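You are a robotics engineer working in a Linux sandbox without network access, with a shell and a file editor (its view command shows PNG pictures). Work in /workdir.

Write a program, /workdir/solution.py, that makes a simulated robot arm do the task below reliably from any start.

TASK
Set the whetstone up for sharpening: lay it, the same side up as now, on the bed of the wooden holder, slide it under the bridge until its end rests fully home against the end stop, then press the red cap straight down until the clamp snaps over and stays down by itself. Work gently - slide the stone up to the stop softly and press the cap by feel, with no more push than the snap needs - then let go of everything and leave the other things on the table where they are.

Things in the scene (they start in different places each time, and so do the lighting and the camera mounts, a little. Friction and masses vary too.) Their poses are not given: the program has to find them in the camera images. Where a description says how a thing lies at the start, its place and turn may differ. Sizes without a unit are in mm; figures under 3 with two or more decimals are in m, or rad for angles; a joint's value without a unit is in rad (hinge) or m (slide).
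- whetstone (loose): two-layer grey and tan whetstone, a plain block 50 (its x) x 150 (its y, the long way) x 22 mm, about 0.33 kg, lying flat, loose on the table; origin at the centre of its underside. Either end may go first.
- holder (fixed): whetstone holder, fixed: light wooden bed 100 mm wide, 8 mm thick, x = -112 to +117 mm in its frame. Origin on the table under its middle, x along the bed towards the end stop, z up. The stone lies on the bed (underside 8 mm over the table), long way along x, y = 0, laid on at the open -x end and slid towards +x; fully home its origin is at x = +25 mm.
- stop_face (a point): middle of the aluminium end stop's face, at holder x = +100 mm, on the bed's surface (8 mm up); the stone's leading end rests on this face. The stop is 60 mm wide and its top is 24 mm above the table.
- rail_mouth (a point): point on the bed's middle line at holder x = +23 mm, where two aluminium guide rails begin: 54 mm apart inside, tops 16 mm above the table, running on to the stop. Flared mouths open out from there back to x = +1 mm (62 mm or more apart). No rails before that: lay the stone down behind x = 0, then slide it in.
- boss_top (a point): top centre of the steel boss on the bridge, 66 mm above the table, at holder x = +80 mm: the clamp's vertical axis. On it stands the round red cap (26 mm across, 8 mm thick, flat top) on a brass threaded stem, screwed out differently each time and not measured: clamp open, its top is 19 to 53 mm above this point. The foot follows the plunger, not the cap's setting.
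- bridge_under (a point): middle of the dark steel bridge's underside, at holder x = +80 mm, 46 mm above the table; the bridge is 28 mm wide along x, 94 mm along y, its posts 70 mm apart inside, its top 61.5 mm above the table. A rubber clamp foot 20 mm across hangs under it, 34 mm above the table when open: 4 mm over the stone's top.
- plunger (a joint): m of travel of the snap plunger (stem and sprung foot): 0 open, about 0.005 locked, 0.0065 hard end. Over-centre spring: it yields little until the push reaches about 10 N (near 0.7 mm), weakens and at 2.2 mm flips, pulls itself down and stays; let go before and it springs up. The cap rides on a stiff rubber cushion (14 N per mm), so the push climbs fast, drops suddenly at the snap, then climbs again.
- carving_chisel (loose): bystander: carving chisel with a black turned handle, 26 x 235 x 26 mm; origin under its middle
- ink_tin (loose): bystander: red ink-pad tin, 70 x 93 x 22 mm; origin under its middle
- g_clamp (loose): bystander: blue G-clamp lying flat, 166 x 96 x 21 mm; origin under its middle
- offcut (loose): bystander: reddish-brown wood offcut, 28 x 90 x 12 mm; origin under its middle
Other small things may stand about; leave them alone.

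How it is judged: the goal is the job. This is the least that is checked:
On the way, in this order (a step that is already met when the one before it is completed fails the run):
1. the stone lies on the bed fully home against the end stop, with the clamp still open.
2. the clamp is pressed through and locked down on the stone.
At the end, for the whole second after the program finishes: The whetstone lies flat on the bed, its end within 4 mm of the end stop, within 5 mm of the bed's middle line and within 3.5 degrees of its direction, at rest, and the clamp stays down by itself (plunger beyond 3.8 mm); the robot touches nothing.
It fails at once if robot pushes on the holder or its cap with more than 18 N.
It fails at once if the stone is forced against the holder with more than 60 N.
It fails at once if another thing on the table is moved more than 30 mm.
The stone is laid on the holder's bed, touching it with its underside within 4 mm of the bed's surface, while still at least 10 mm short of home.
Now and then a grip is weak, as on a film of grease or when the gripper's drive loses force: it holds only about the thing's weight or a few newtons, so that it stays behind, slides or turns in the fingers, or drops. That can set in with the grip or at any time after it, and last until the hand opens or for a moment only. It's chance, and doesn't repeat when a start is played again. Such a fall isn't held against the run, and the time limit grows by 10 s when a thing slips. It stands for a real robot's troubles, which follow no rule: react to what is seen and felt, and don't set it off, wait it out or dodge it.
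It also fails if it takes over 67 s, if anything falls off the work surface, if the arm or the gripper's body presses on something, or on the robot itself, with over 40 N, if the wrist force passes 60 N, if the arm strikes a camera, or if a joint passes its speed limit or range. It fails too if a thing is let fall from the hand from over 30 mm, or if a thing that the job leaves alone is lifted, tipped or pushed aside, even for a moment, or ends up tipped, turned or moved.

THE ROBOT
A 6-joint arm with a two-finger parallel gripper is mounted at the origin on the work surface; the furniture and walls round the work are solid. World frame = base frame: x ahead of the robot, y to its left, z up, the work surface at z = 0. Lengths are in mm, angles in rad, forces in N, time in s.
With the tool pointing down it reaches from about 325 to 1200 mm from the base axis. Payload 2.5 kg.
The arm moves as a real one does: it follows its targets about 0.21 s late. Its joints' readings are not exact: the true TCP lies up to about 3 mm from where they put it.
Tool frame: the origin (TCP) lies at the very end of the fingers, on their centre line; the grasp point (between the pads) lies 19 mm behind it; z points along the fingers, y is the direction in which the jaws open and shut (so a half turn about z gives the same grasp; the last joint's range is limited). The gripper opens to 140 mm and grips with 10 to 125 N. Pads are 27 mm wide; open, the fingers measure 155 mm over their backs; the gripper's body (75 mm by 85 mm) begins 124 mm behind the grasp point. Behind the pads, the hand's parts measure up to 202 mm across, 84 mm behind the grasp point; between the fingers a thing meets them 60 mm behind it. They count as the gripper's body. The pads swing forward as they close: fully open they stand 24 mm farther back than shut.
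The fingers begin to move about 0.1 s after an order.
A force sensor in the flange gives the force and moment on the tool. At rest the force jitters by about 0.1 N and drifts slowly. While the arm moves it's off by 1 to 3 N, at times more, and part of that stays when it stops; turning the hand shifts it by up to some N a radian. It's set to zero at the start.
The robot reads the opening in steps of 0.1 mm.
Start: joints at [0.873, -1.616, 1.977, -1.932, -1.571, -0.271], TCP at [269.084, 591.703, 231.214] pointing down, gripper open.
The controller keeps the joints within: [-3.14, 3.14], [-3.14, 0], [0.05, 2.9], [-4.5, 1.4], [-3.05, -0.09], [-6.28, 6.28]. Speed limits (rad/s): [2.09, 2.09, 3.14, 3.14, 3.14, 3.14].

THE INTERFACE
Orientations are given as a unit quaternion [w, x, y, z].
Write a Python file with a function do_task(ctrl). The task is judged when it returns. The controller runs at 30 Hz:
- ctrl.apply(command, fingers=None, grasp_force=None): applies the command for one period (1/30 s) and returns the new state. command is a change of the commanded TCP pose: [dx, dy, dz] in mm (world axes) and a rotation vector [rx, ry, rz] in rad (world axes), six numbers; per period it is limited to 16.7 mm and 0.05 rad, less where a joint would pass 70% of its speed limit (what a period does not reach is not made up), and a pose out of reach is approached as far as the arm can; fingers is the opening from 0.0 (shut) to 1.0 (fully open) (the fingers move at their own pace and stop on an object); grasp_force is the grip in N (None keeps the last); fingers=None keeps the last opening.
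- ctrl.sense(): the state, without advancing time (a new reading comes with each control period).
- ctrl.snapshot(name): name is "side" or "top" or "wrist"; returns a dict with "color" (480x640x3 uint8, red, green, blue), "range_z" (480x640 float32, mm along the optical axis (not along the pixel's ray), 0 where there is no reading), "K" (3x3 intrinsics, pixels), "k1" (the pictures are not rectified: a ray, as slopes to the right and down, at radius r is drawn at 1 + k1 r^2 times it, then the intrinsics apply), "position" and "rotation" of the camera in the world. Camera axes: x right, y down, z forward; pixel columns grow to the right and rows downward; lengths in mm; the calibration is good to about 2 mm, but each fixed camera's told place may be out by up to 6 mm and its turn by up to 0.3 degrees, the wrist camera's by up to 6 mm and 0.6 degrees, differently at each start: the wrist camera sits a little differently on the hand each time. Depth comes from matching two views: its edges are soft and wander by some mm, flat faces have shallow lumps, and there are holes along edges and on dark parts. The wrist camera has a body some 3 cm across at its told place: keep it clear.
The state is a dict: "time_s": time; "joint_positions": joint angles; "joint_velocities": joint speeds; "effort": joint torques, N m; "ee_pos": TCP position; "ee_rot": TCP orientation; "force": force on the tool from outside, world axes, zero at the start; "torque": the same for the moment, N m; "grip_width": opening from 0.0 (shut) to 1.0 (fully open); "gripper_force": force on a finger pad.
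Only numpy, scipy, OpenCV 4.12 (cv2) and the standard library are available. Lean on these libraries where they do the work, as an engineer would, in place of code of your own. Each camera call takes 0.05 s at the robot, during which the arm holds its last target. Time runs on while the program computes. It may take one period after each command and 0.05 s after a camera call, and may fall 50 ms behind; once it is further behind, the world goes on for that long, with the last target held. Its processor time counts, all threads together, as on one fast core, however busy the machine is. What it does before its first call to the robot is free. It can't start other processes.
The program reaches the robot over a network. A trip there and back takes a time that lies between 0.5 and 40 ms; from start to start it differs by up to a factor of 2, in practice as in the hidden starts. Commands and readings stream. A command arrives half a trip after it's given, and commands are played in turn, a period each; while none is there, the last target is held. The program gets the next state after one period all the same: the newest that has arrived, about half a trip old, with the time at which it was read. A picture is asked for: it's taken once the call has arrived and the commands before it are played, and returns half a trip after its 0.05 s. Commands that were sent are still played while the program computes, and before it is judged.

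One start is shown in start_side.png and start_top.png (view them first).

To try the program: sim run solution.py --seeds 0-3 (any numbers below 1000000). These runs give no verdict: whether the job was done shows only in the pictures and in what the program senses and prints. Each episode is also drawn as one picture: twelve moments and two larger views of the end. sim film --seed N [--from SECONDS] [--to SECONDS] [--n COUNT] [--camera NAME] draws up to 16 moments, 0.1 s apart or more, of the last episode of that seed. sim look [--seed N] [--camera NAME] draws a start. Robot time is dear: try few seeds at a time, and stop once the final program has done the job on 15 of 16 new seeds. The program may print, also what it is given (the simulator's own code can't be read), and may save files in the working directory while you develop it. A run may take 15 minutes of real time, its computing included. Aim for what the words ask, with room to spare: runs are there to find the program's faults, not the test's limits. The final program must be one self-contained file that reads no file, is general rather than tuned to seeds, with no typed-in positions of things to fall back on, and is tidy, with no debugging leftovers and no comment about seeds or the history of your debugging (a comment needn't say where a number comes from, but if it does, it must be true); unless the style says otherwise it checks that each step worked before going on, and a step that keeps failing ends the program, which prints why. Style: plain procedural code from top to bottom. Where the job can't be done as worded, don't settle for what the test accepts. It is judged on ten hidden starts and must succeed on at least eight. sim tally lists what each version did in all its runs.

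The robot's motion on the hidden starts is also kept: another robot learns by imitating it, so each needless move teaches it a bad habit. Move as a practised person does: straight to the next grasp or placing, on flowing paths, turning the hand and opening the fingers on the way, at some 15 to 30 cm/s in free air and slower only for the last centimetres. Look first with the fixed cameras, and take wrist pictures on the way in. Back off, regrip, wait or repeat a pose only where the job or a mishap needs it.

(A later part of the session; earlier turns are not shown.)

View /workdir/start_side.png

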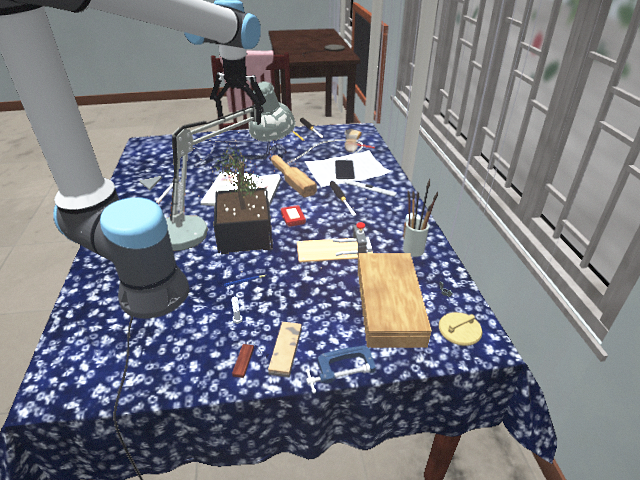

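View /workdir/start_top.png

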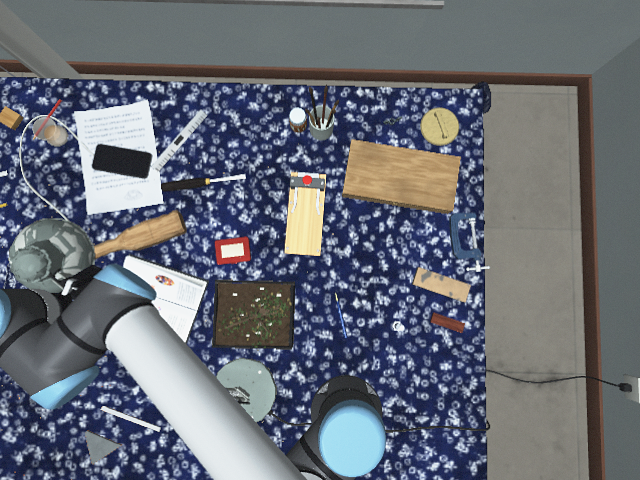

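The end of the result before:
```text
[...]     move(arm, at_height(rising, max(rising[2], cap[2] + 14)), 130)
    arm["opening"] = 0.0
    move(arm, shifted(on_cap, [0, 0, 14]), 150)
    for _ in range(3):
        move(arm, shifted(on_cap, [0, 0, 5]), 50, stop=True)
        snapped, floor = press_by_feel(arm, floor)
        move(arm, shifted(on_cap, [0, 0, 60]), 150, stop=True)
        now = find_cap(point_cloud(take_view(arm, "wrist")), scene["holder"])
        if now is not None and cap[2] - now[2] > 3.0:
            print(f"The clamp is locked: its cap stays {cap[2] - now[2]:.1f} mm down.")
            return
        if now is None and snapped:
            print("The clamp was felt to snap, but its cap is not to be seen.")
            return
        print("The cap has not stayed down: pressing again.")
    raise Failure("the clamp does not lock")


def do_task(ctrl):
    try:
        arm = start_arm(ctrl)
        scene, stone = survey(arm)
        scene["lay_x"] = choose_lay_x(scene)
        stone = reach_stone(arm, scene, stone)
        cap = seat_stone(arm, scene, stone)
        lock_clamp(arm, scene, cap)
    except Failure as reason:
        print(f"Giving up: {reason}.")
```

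```bash
cd /workdir; sim run solution.py --seeds 100-105
```

```text
seed 100: ran (17.6 s)
  peaks (forces smoothed over 0.04 s; joint_speed as a share of its limit): {'wrist_N': 14.33, 'joint_speed': 0.33}
  printed:
    The stone is home: -1.3 mm from the stop, as seen.
    The clamp is locked: its cap stays 4.6 mm down.
seed 101: ran (22.75 s)
  peaks (forces smoothed over 0.04 s; joint_speed as a share of its limit): {'wrist_N': 15.23, 'joint_speed': 0.33}
  printed:
    Something stands behind the bed: laying the stone with its end at x = 10.
    The stone is not home: gripping it anew.
    The stone is home: -1.0 mm from the stop, as seen.
    The clamp is locked: its cap stays 4.9 mm down.
seed 102: ran (20.04 s)
  peaks (forces smoothed over 0.04 s; joint_speed as a share of its limit): {'wrist_N': 13.6, 'joint_speed': 0.31}
  printed:
    The stone is not home: gripping it anew.
    The stone is home: -1.4 mm from the stop, as seen.
    The clamp is locked: its cap stays 4.6 mm down.
seed 103: ran (21.46 s)
  peaks (forces smoothed over 0.04 s; joint_speed as a share of its limit): {'wrist_N': 12.47, 'joint_speed': 0.54}
  printed:
    Something stands behind the bed: laying the stone with its end at x = 8.
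    The stone is home: -1.1 mm from the stop, as seen.
    The clamp is locked: its cap stays 5.2 mm down.
seed 104: ran (17.55 s)
  peaks (forces smoothed over 0.04 s; joint_speed as a share of its limit): {'wrist_N': 12.0, 'joint_speed': 0.31}
  printed:
    The stone is home: -1.2 mm from the stop, as seen.
    The clamp is locked: its cap stays 4.8 mm down.
seed 105: ran (21.23 s)
  peaks (forces smoothed over 0.04 s; joint_speed as a share of its limit): {'wrist_N': 13.39, 'joint_speed': 0.31}
  printed:
    The stone is home: -1.0 mm from the stop, as seen.
    The clamp is locked: its cap stays 4.7 mm down.
seed 100 drawn, picture: /workdir/pics/film_26_100.png
seed 101 drawn, picture: /workdir/pics/film_26_101.png
seed 102 drawn, picture: /workdir/pics/film_26_102.png
seed 103 drawn, picture: /workdir/pics/film_26_103.png
seed 104 drawn, picture: /workdir/pics/film_26_104.png
seed 105 drawn, picture: /workdir/pics/film_26_105.png
6 run
```

View /workdir/pics/film_26_101.png

```bash
cd /workdir; sim film --seed 101 --from 4.5 --to 14 --n 16 --camera wrist; sim film --seed 102 --from 4.5 --to 12 --n 16 --camera wrist
```

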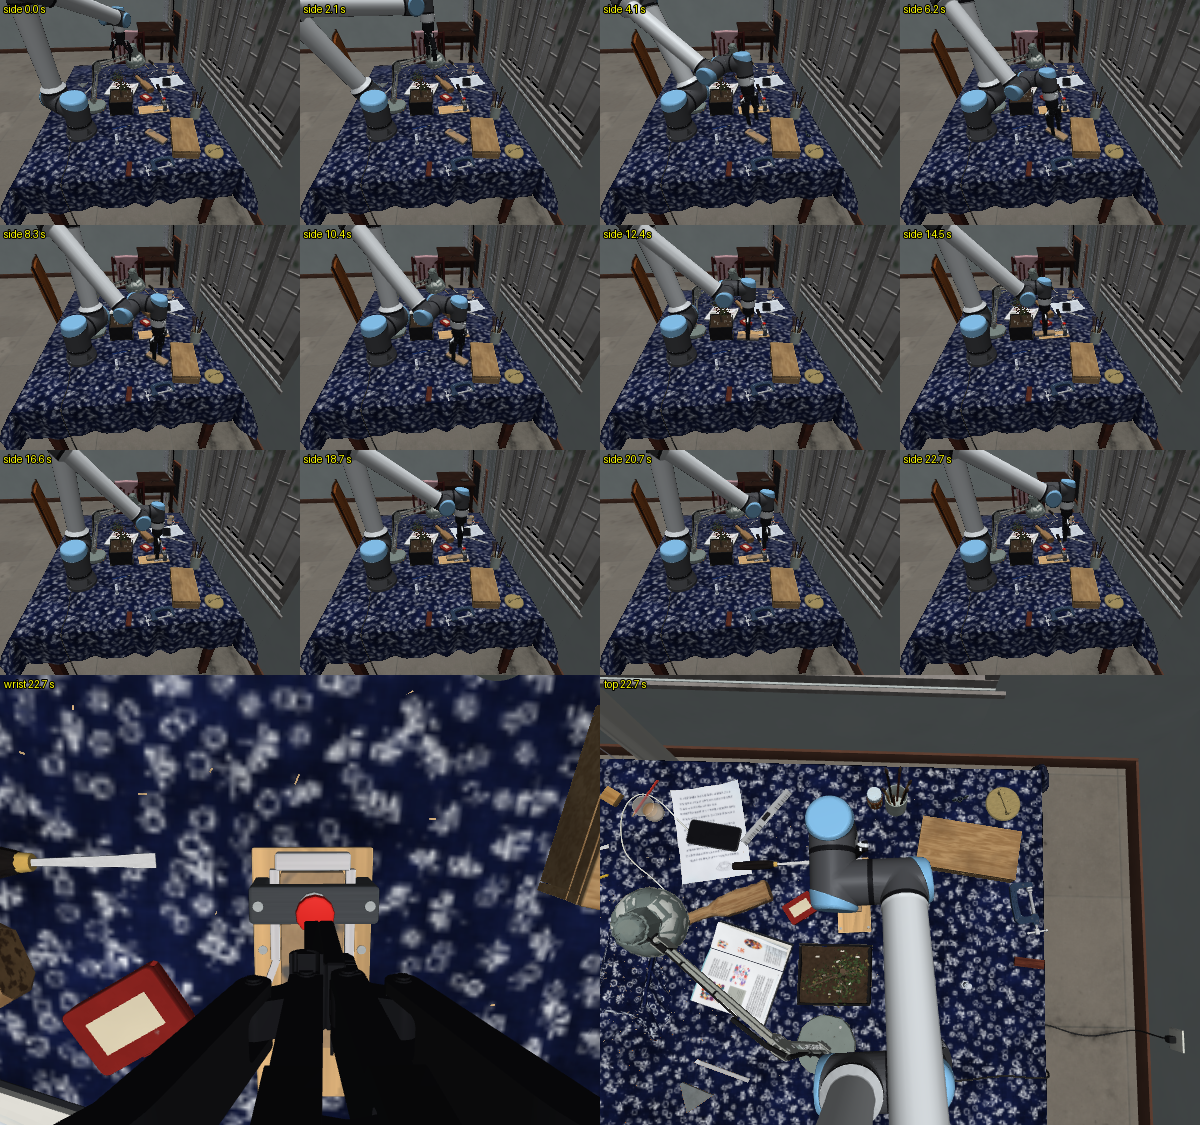

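```text
picture: /workdir/pics/part_2_101.png
picture: /workdir/pics/part_3_102.png
```

View /workdir/pics/part_2_101.png

View /workdir/pics/part_3_102.png

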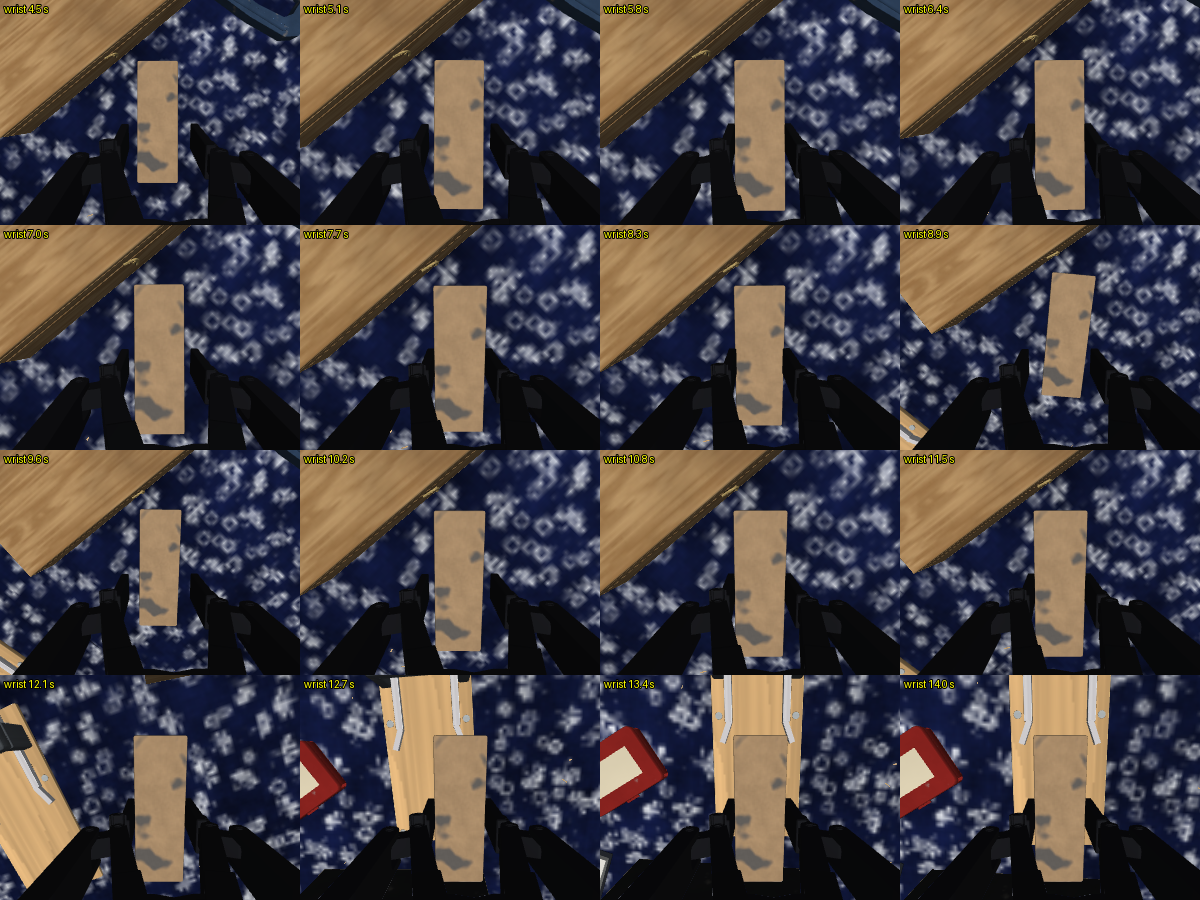

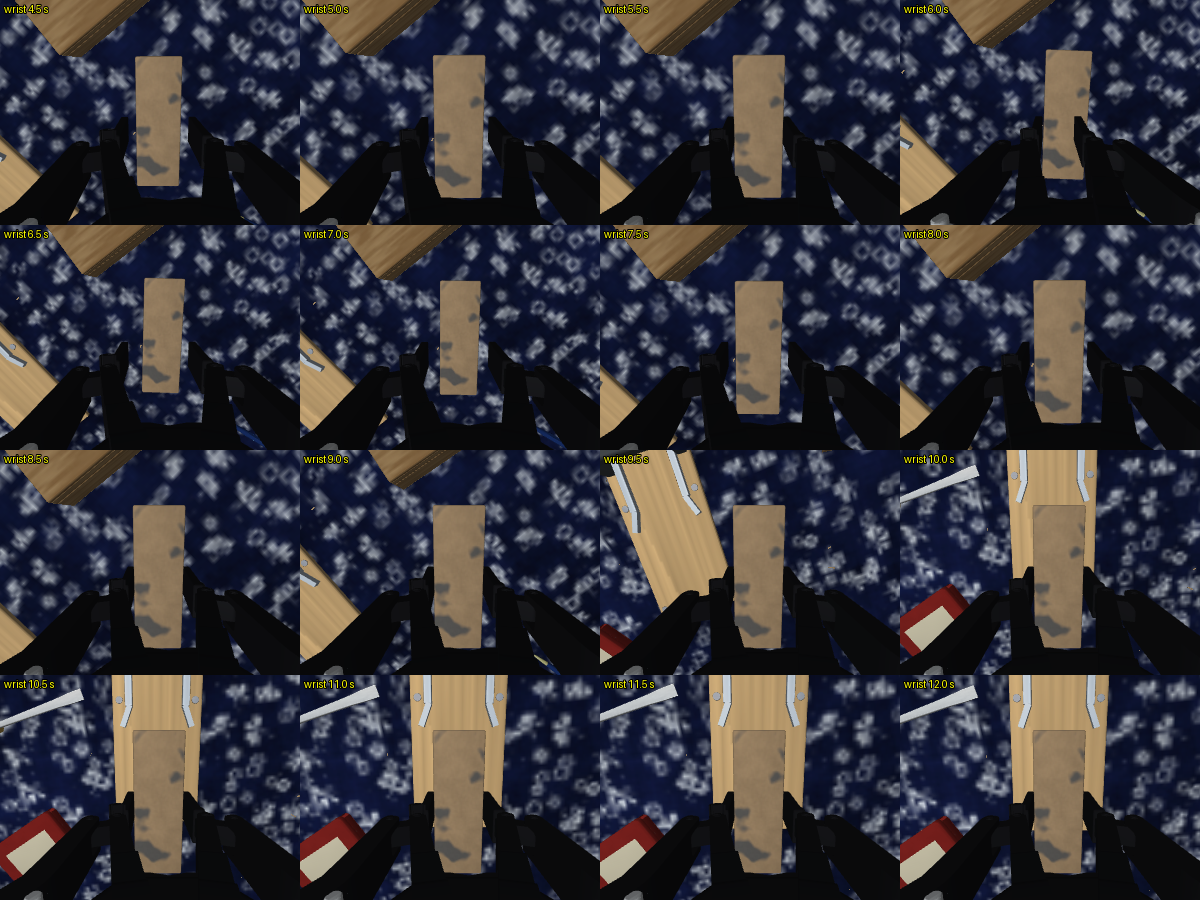

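```bash
cd /workdir; sim run solution.py --seeds 106-115
```

```text
seed 106: ran (17.93 s)
  peaks (forces smoothed over 0.04 s; joint_speed as a share of its limit): {'wrist_N': 10.1, 'joint_speed': 0.5}
  printed:
    The stone is home: -1.6 mm from the stop, as seen.
    The clamp is locked: its cap stays 5.1 mm down.
seed 107: ran (22.02 s)
  peaks (forces smoothed over 0.04 s; joint_speed as a share of its limit): {'wrist_N': 15.36, 'joint_speed': 0.44}
  printed:
    The stone is home: -1.2 mm from the stop, as seen.
    The clamp is locked: its cap stays 4.6 mm down.
seed 108: ran (20.51 s)
  peaks (forces smoothed over 0.04 s; joint_speed as a share of its limit): {'wrist_N': 12.75, 'joint_speed': 0.53}
  printed:
    The stone is home: -1.1 mm from the stop, as seen.
    The clamp is locked: its cap stays 5.1 mm down.
seed 109: ran (21.37 s)
  peaks (forces smoothed over 0.04 s; joint_speed as a share of its limit): {'wrist_N': 12.22, 'joint_speed': 0.53}
  printed:
    The stone is home: -1.4 mm from the stop, as seen.
    The clamp is locked: its cap stays 5.0 mm down.
seed 110: ran (23.67 s)
  peaks (forces smoothed over 0.04 s; joint_speed as a share of its limit): {'wrist_N': 8.9, 'joint_speed': 0.51}
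  printed:
    The stone is not home: gripping it anew.
    The stone is home: -1.5 mm from the stop, as seen.
    The clamp is locked: its cap stays 5.1 mm down.
seed 111: ran (17.62 s)
  peaks (forces smoothed over 0.04 s; joint_speed as a share of its limit): {'wrist_N': 9.66, 'joint_speed': 0.53}
  printed:
    The stone is home: -0.9 mm from the stop, as seen.
    The clamp is locked: its cap stays 5.3 mm down.
seed 112: ran (17.57 s)
  peaks (forces smoothed over 0.04 s; joint_speed as a share of its limit): {'wrist_N': 11.27, 'joint_speed': 0.48}
  printed:
    The stone is home: -0.8 mm from the stop, as seen.
    The clamp is locked: its cap stays 4.9 mm down.
seed 113: ran (20.62 s)
  peaks (forces smoothed over 0.04 s; joint_speed as a share of its limit): {'wrist_N': 14.58, 'joint_speed': 0.39}
  printed:
    The stone is home: -0.9 mm from the stop, as seen.
    The clamp is locked: its cap stays 5.1 mm down.
seed 114: ran (17.47 s)
  peaks (forces smoothed over 0.04 s; joint_speed as a share of its limit): {'wrist_N': 12.74, 'joint_speed': 0.33}
  printed:
    The stone is home: -0.3 mm from the stop, as seen.
    The clamp is locked: its cap stays 4.8 mm down.
seed 115: ran (17.34 s)
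  peaks (forces smoothed over 0.04 s; joint_speed as a share of its limit): {'wrist_N': 13.0, 'joint_speed': 0.35}
  printed:
    The stone is home: -1.0 mm from the stop, as seen.
    The clamp is locked: its cap stays 4.6 mm down.
seed 106 drawn, picture: /workdir/pics/film_36_106.png
seed 107 drawn, picture: /workdir/pics/film_36_107.png
seed 108 drawn, picture: /workdir/pics/film_36_108.png
seed 109 drawn, picture: /workdir/pics/film_36_109.png
seed 110 drawn, picture: /workdir/pics/film_36_110.png
seed 111 drawn, picture: /workdir/pics/film_36_111.png
seed 112 drawn, picture: /workdir/pics/film_36_112.png
seed 113 drawn, picture: /workdir/pics/film_36_113.png
seed 114 drawn, picture: /workdir/pics/film_36_114.png
seed 115 drawn, picture: /workdir/pics/film_36_115.png
10 run
```

```bash
cd /workdir; for s in $(seq 100 115); do sim film --seed $s --from 0 --to 60 --n 2 --camera top; done > l.txt; python3 - <<'E'
import cv2,glob,numpy as np
fs=[glob.glob(f'pics/film_*_{s}.png')[0] for s in range(100,116)]
im=[cv2.resize(cv2.imread(f)[810:1000,220:410],(340,340),interpolation=cv2.INTER_CUBIC) for f in fs]
cv2.imwrite('o.png',np.vstack([np.hstack(im[i:i+4]) for i in range(0,16,4)]))
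ds=[]
for l in open('l.txt'):
    a=cv2.imread(l.split()[1]); h,w=a.shape[:2]
    if not ds: print(a.shape)
    w0=int(h*4/3); ds.append(cv2.resize(np.clip(cv2.absdiff(a[:,:w0],a[:,w0:2*w0])*3.,0,255).astype(np.uint8),(440,330)))
cv2.imwrite('o2.png',np.vstack([np.hstack(ds[i:i+4]) for i in range(0,16,4)]))
E
sim film --seed 110 --from 4.5 --to 15 --n 16 --camera wrist; sim tally | tail -30
```

View /workdir/o.png

View /workdir/o2.png

```text
(450, 1200, 3)
picture: /workdir/pics/part_20_110.png
version 1, grab.py: 3 runs, on seeds 0-1,4; peak wrist force 0 N, highest fall 0 mm, largest shift of a thing to be left alone 0 mm
version 2, ex.py: 1 runs, on seeds 1; peak wrist force 56 N, highest fall 0 mm, largest shift of a thing to be left alone 0 mm
version 3, dbg.py: 1 runs, on seeds 1; peak wrist force 14 N, highest fall 0 mm, largest shift of a thing to be left alone 0 mm
version 4, dbg.py: 3 runs, on seeds 11-12,24; peak wrist force 16 N, highest fall 0 mm, largest shift of a thing to be left alone 0 mm
version 5, dbg.py: 2 runs, on seeds 8,11; peak wrist force 15 N, highest fall 0 mm, largest shift of a thing to be left alone 0 mm
version 6, dbg.py: 3 runs, on seeds 11,32,34; peak wrist force 13 N, highest fall 0 mm, largest shift of a thing to be left alone 0 mm
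version 7, dbg.py: 1 runs, on seeds 34; peak wrist force 6 N, highest fall 0 mm, largest shift of a thing to be left alone 0 mm
version 8, dbgi.py: 3 runs, on seeds 3,12,29; peak wrist force 40 N, highest fall 0 mm, largest shift of a thing to be left alone 0 mm
version 9, dbgi.py: 2 runs, on seeds 12,24; peak wrist force 14 N, highest fall 14 mm, largest shift of a thing to be left alone 0 mm
version 10, dbgl.py: 1 runs, on seeds 32; peak wrist force 13 N, highest fall 0 mm, largest shift of a thing to be left alone 0 mm
version 11, solution.py as it stands: 16 runs, on seeds 100-115; peak wrist force 15 N, highest fall 0 mm, largest shift of a thing to be left alone 0 mm
```

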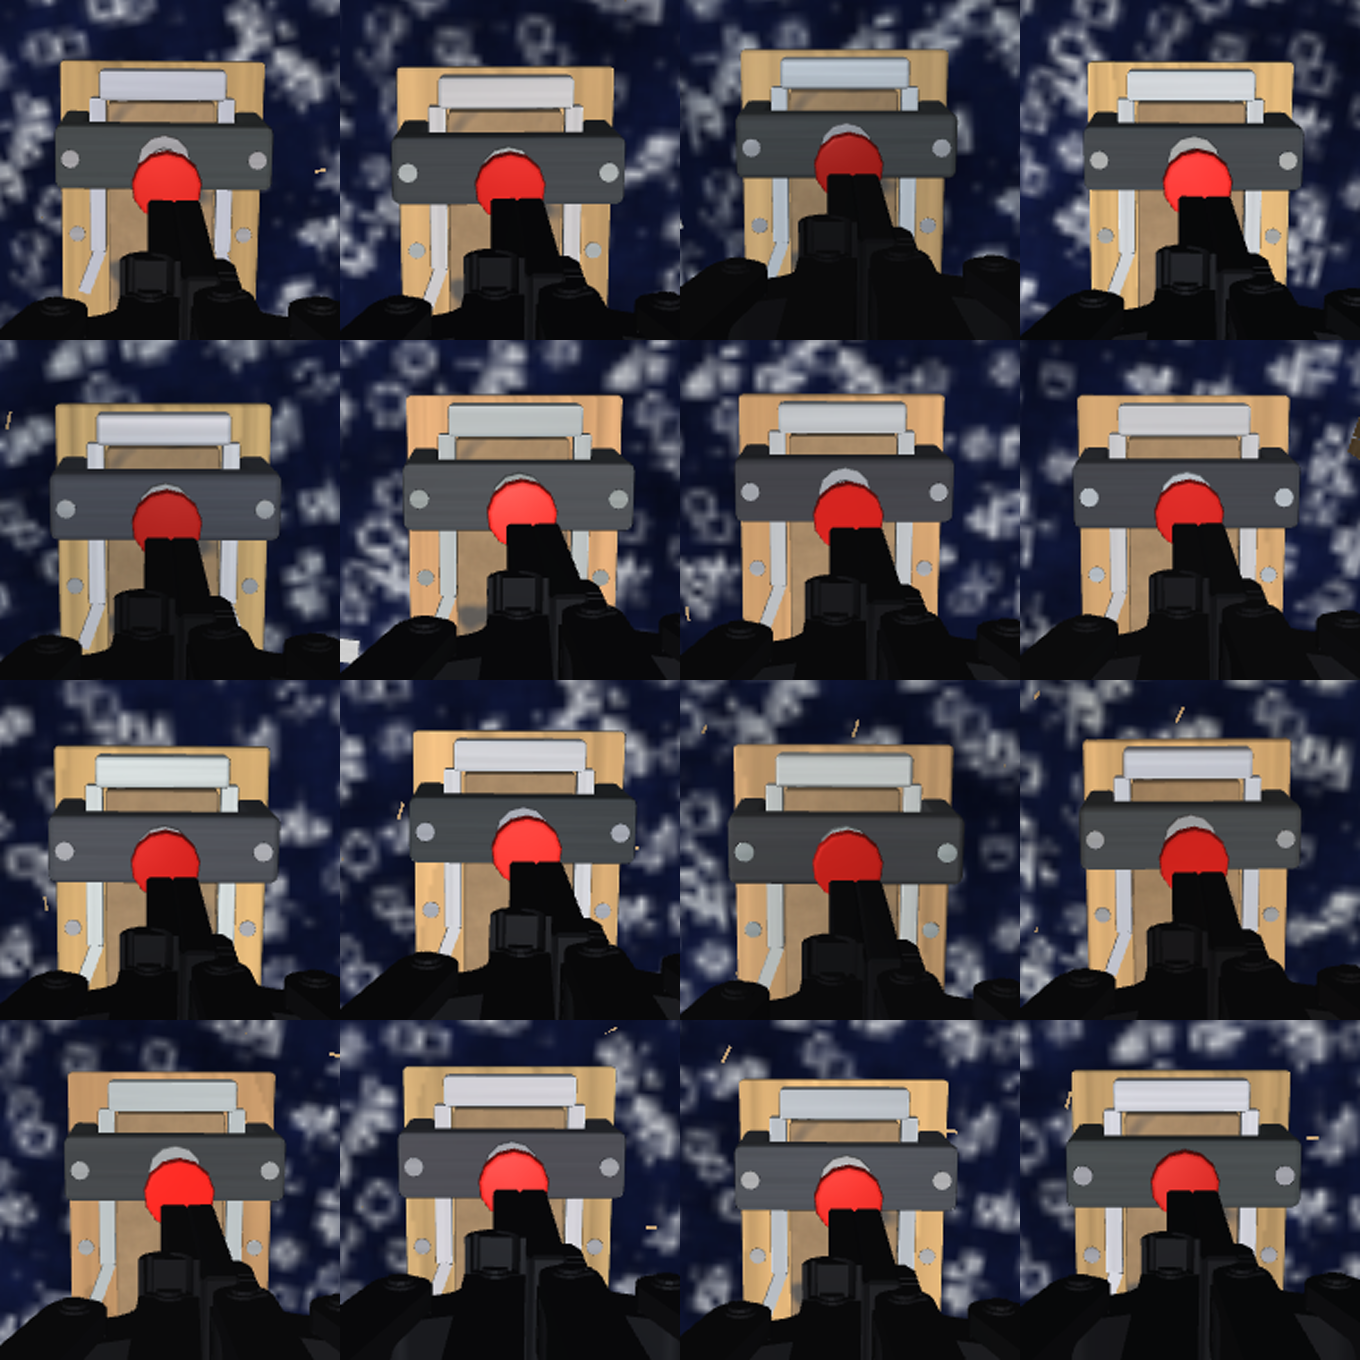

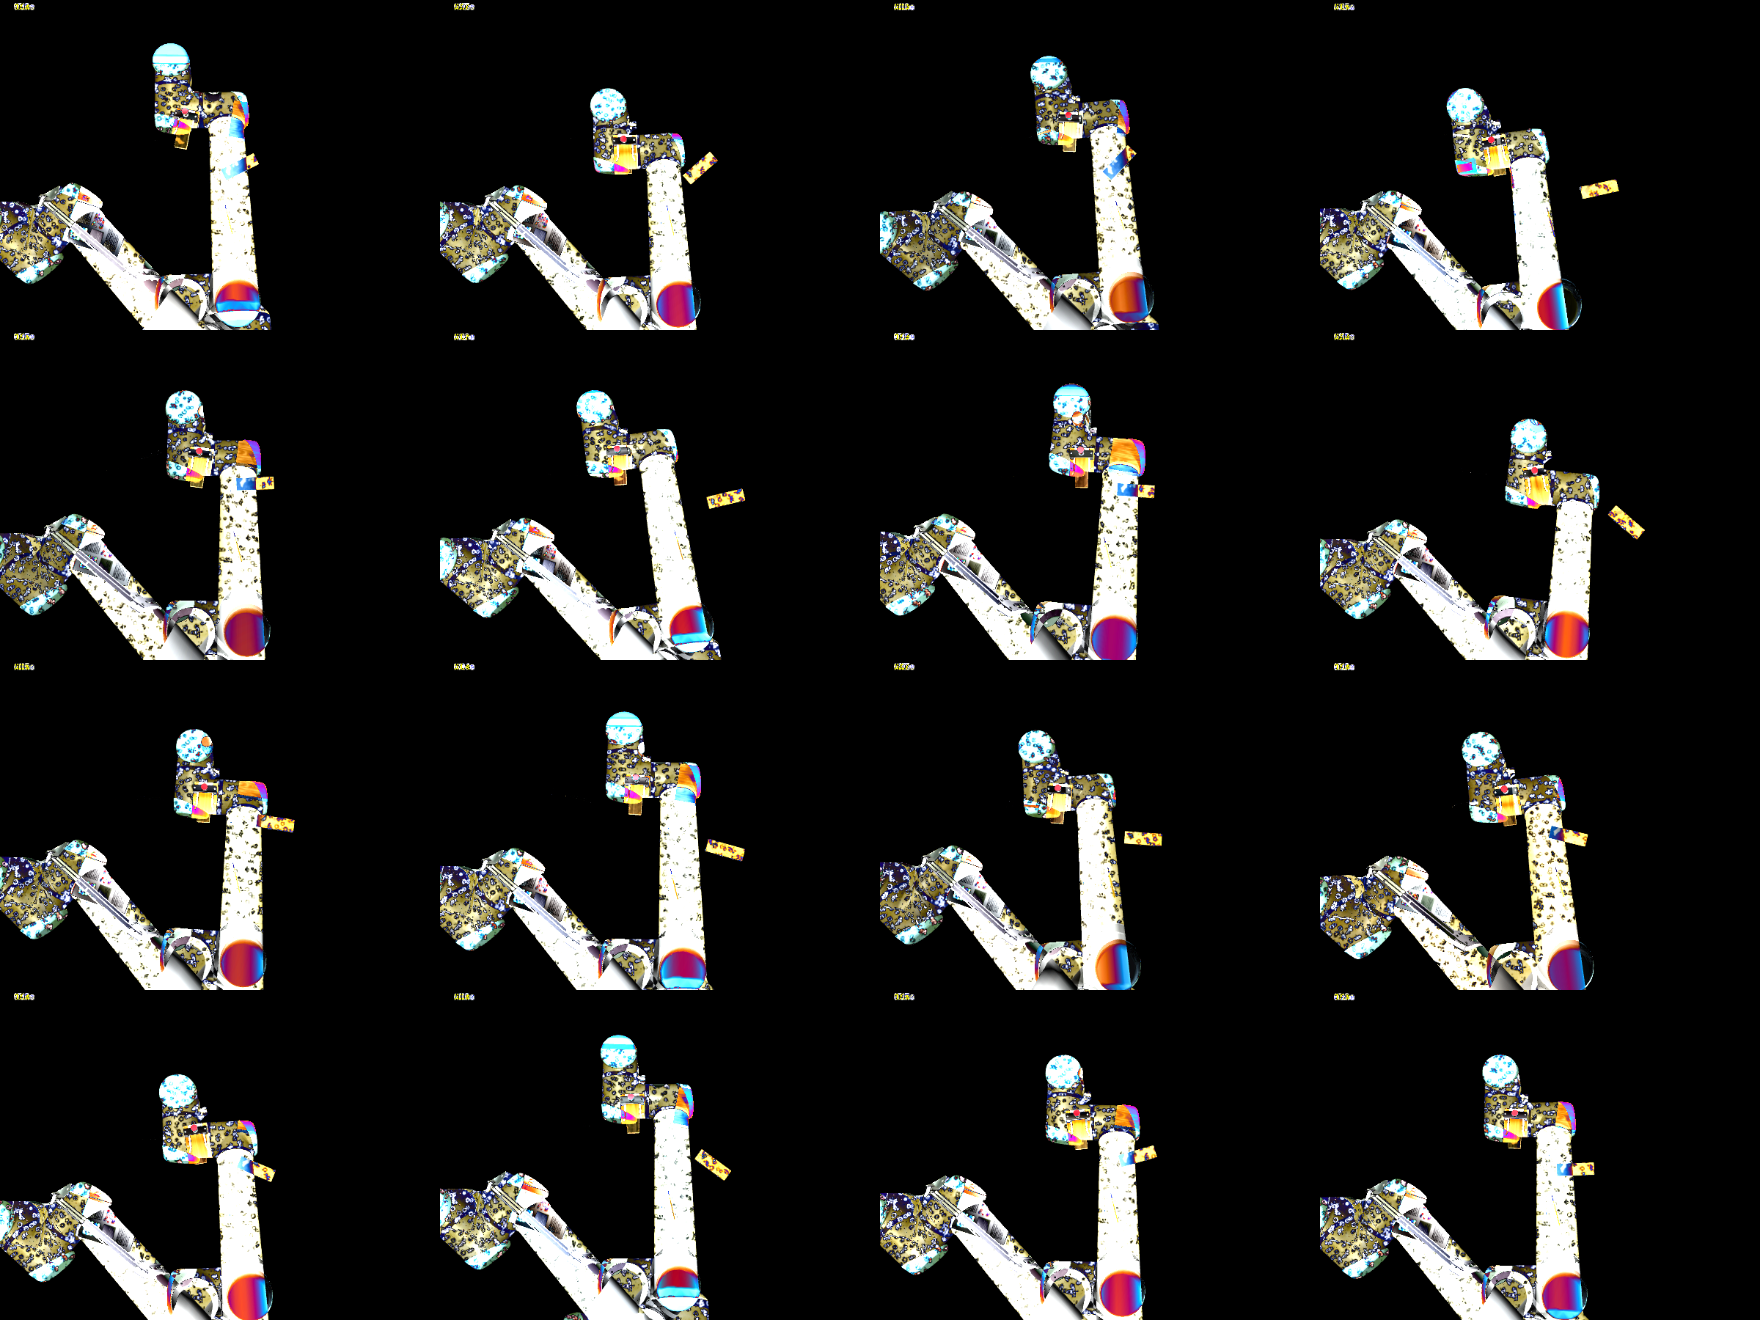

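View /workdir/pics/part_20_110.png

```bash
cd /workdir; rm -rf a.py b.py c.py e.py e2.py ex.py grab.py inj.* dbg*.py wrap.py lg.py u.py v1.py l.txt p.out o.png o2.png m_*.png d __pycache__; ls; grep -n -i "seed\|open(\|debug" solution.py; sim tally | tail -1
```

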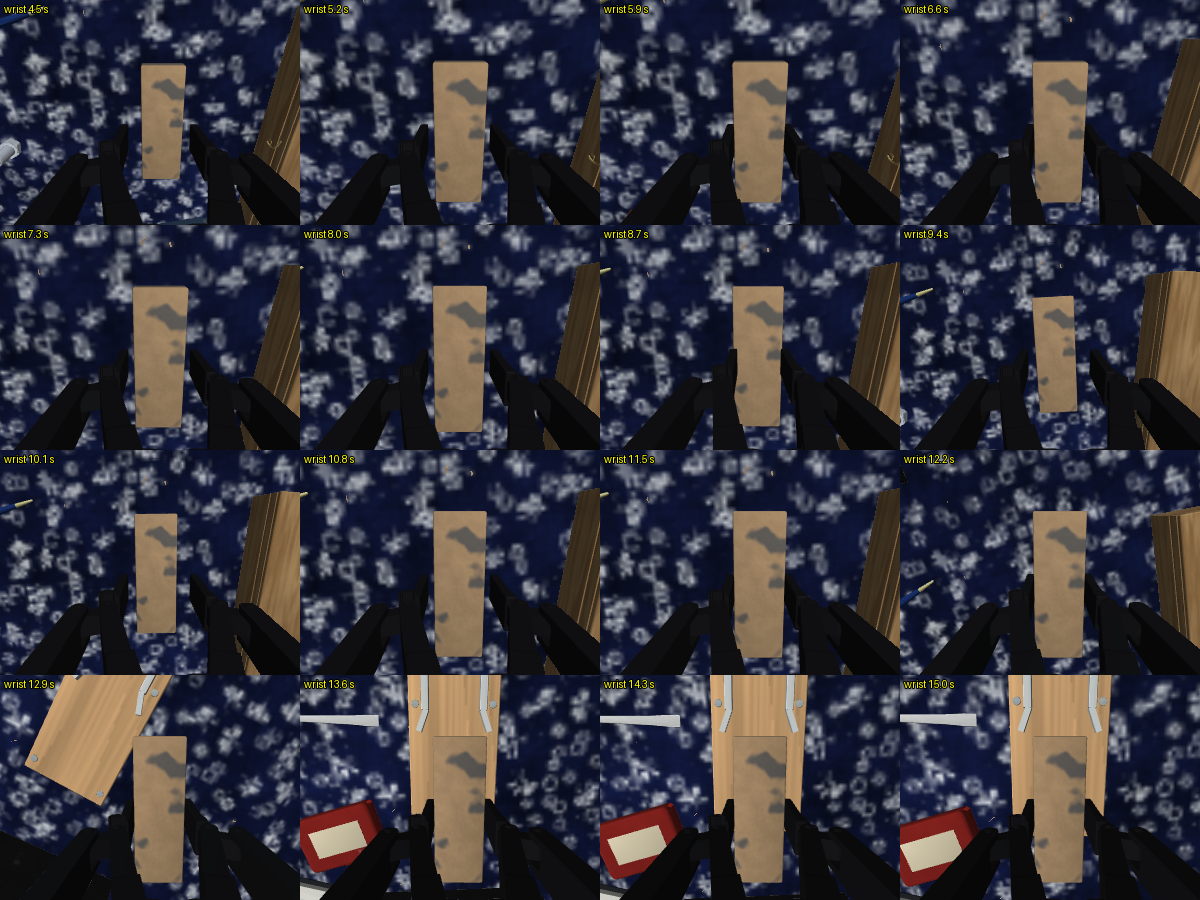

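```text
pics
solution.py
start_side.png
start_top.png
version 11, solution.py as it stands: 16 runs, on seeds 100-115; peak wrist force 15 N, highest fall 0 mm, largest shift of a thing to be left alone 0 mm
```

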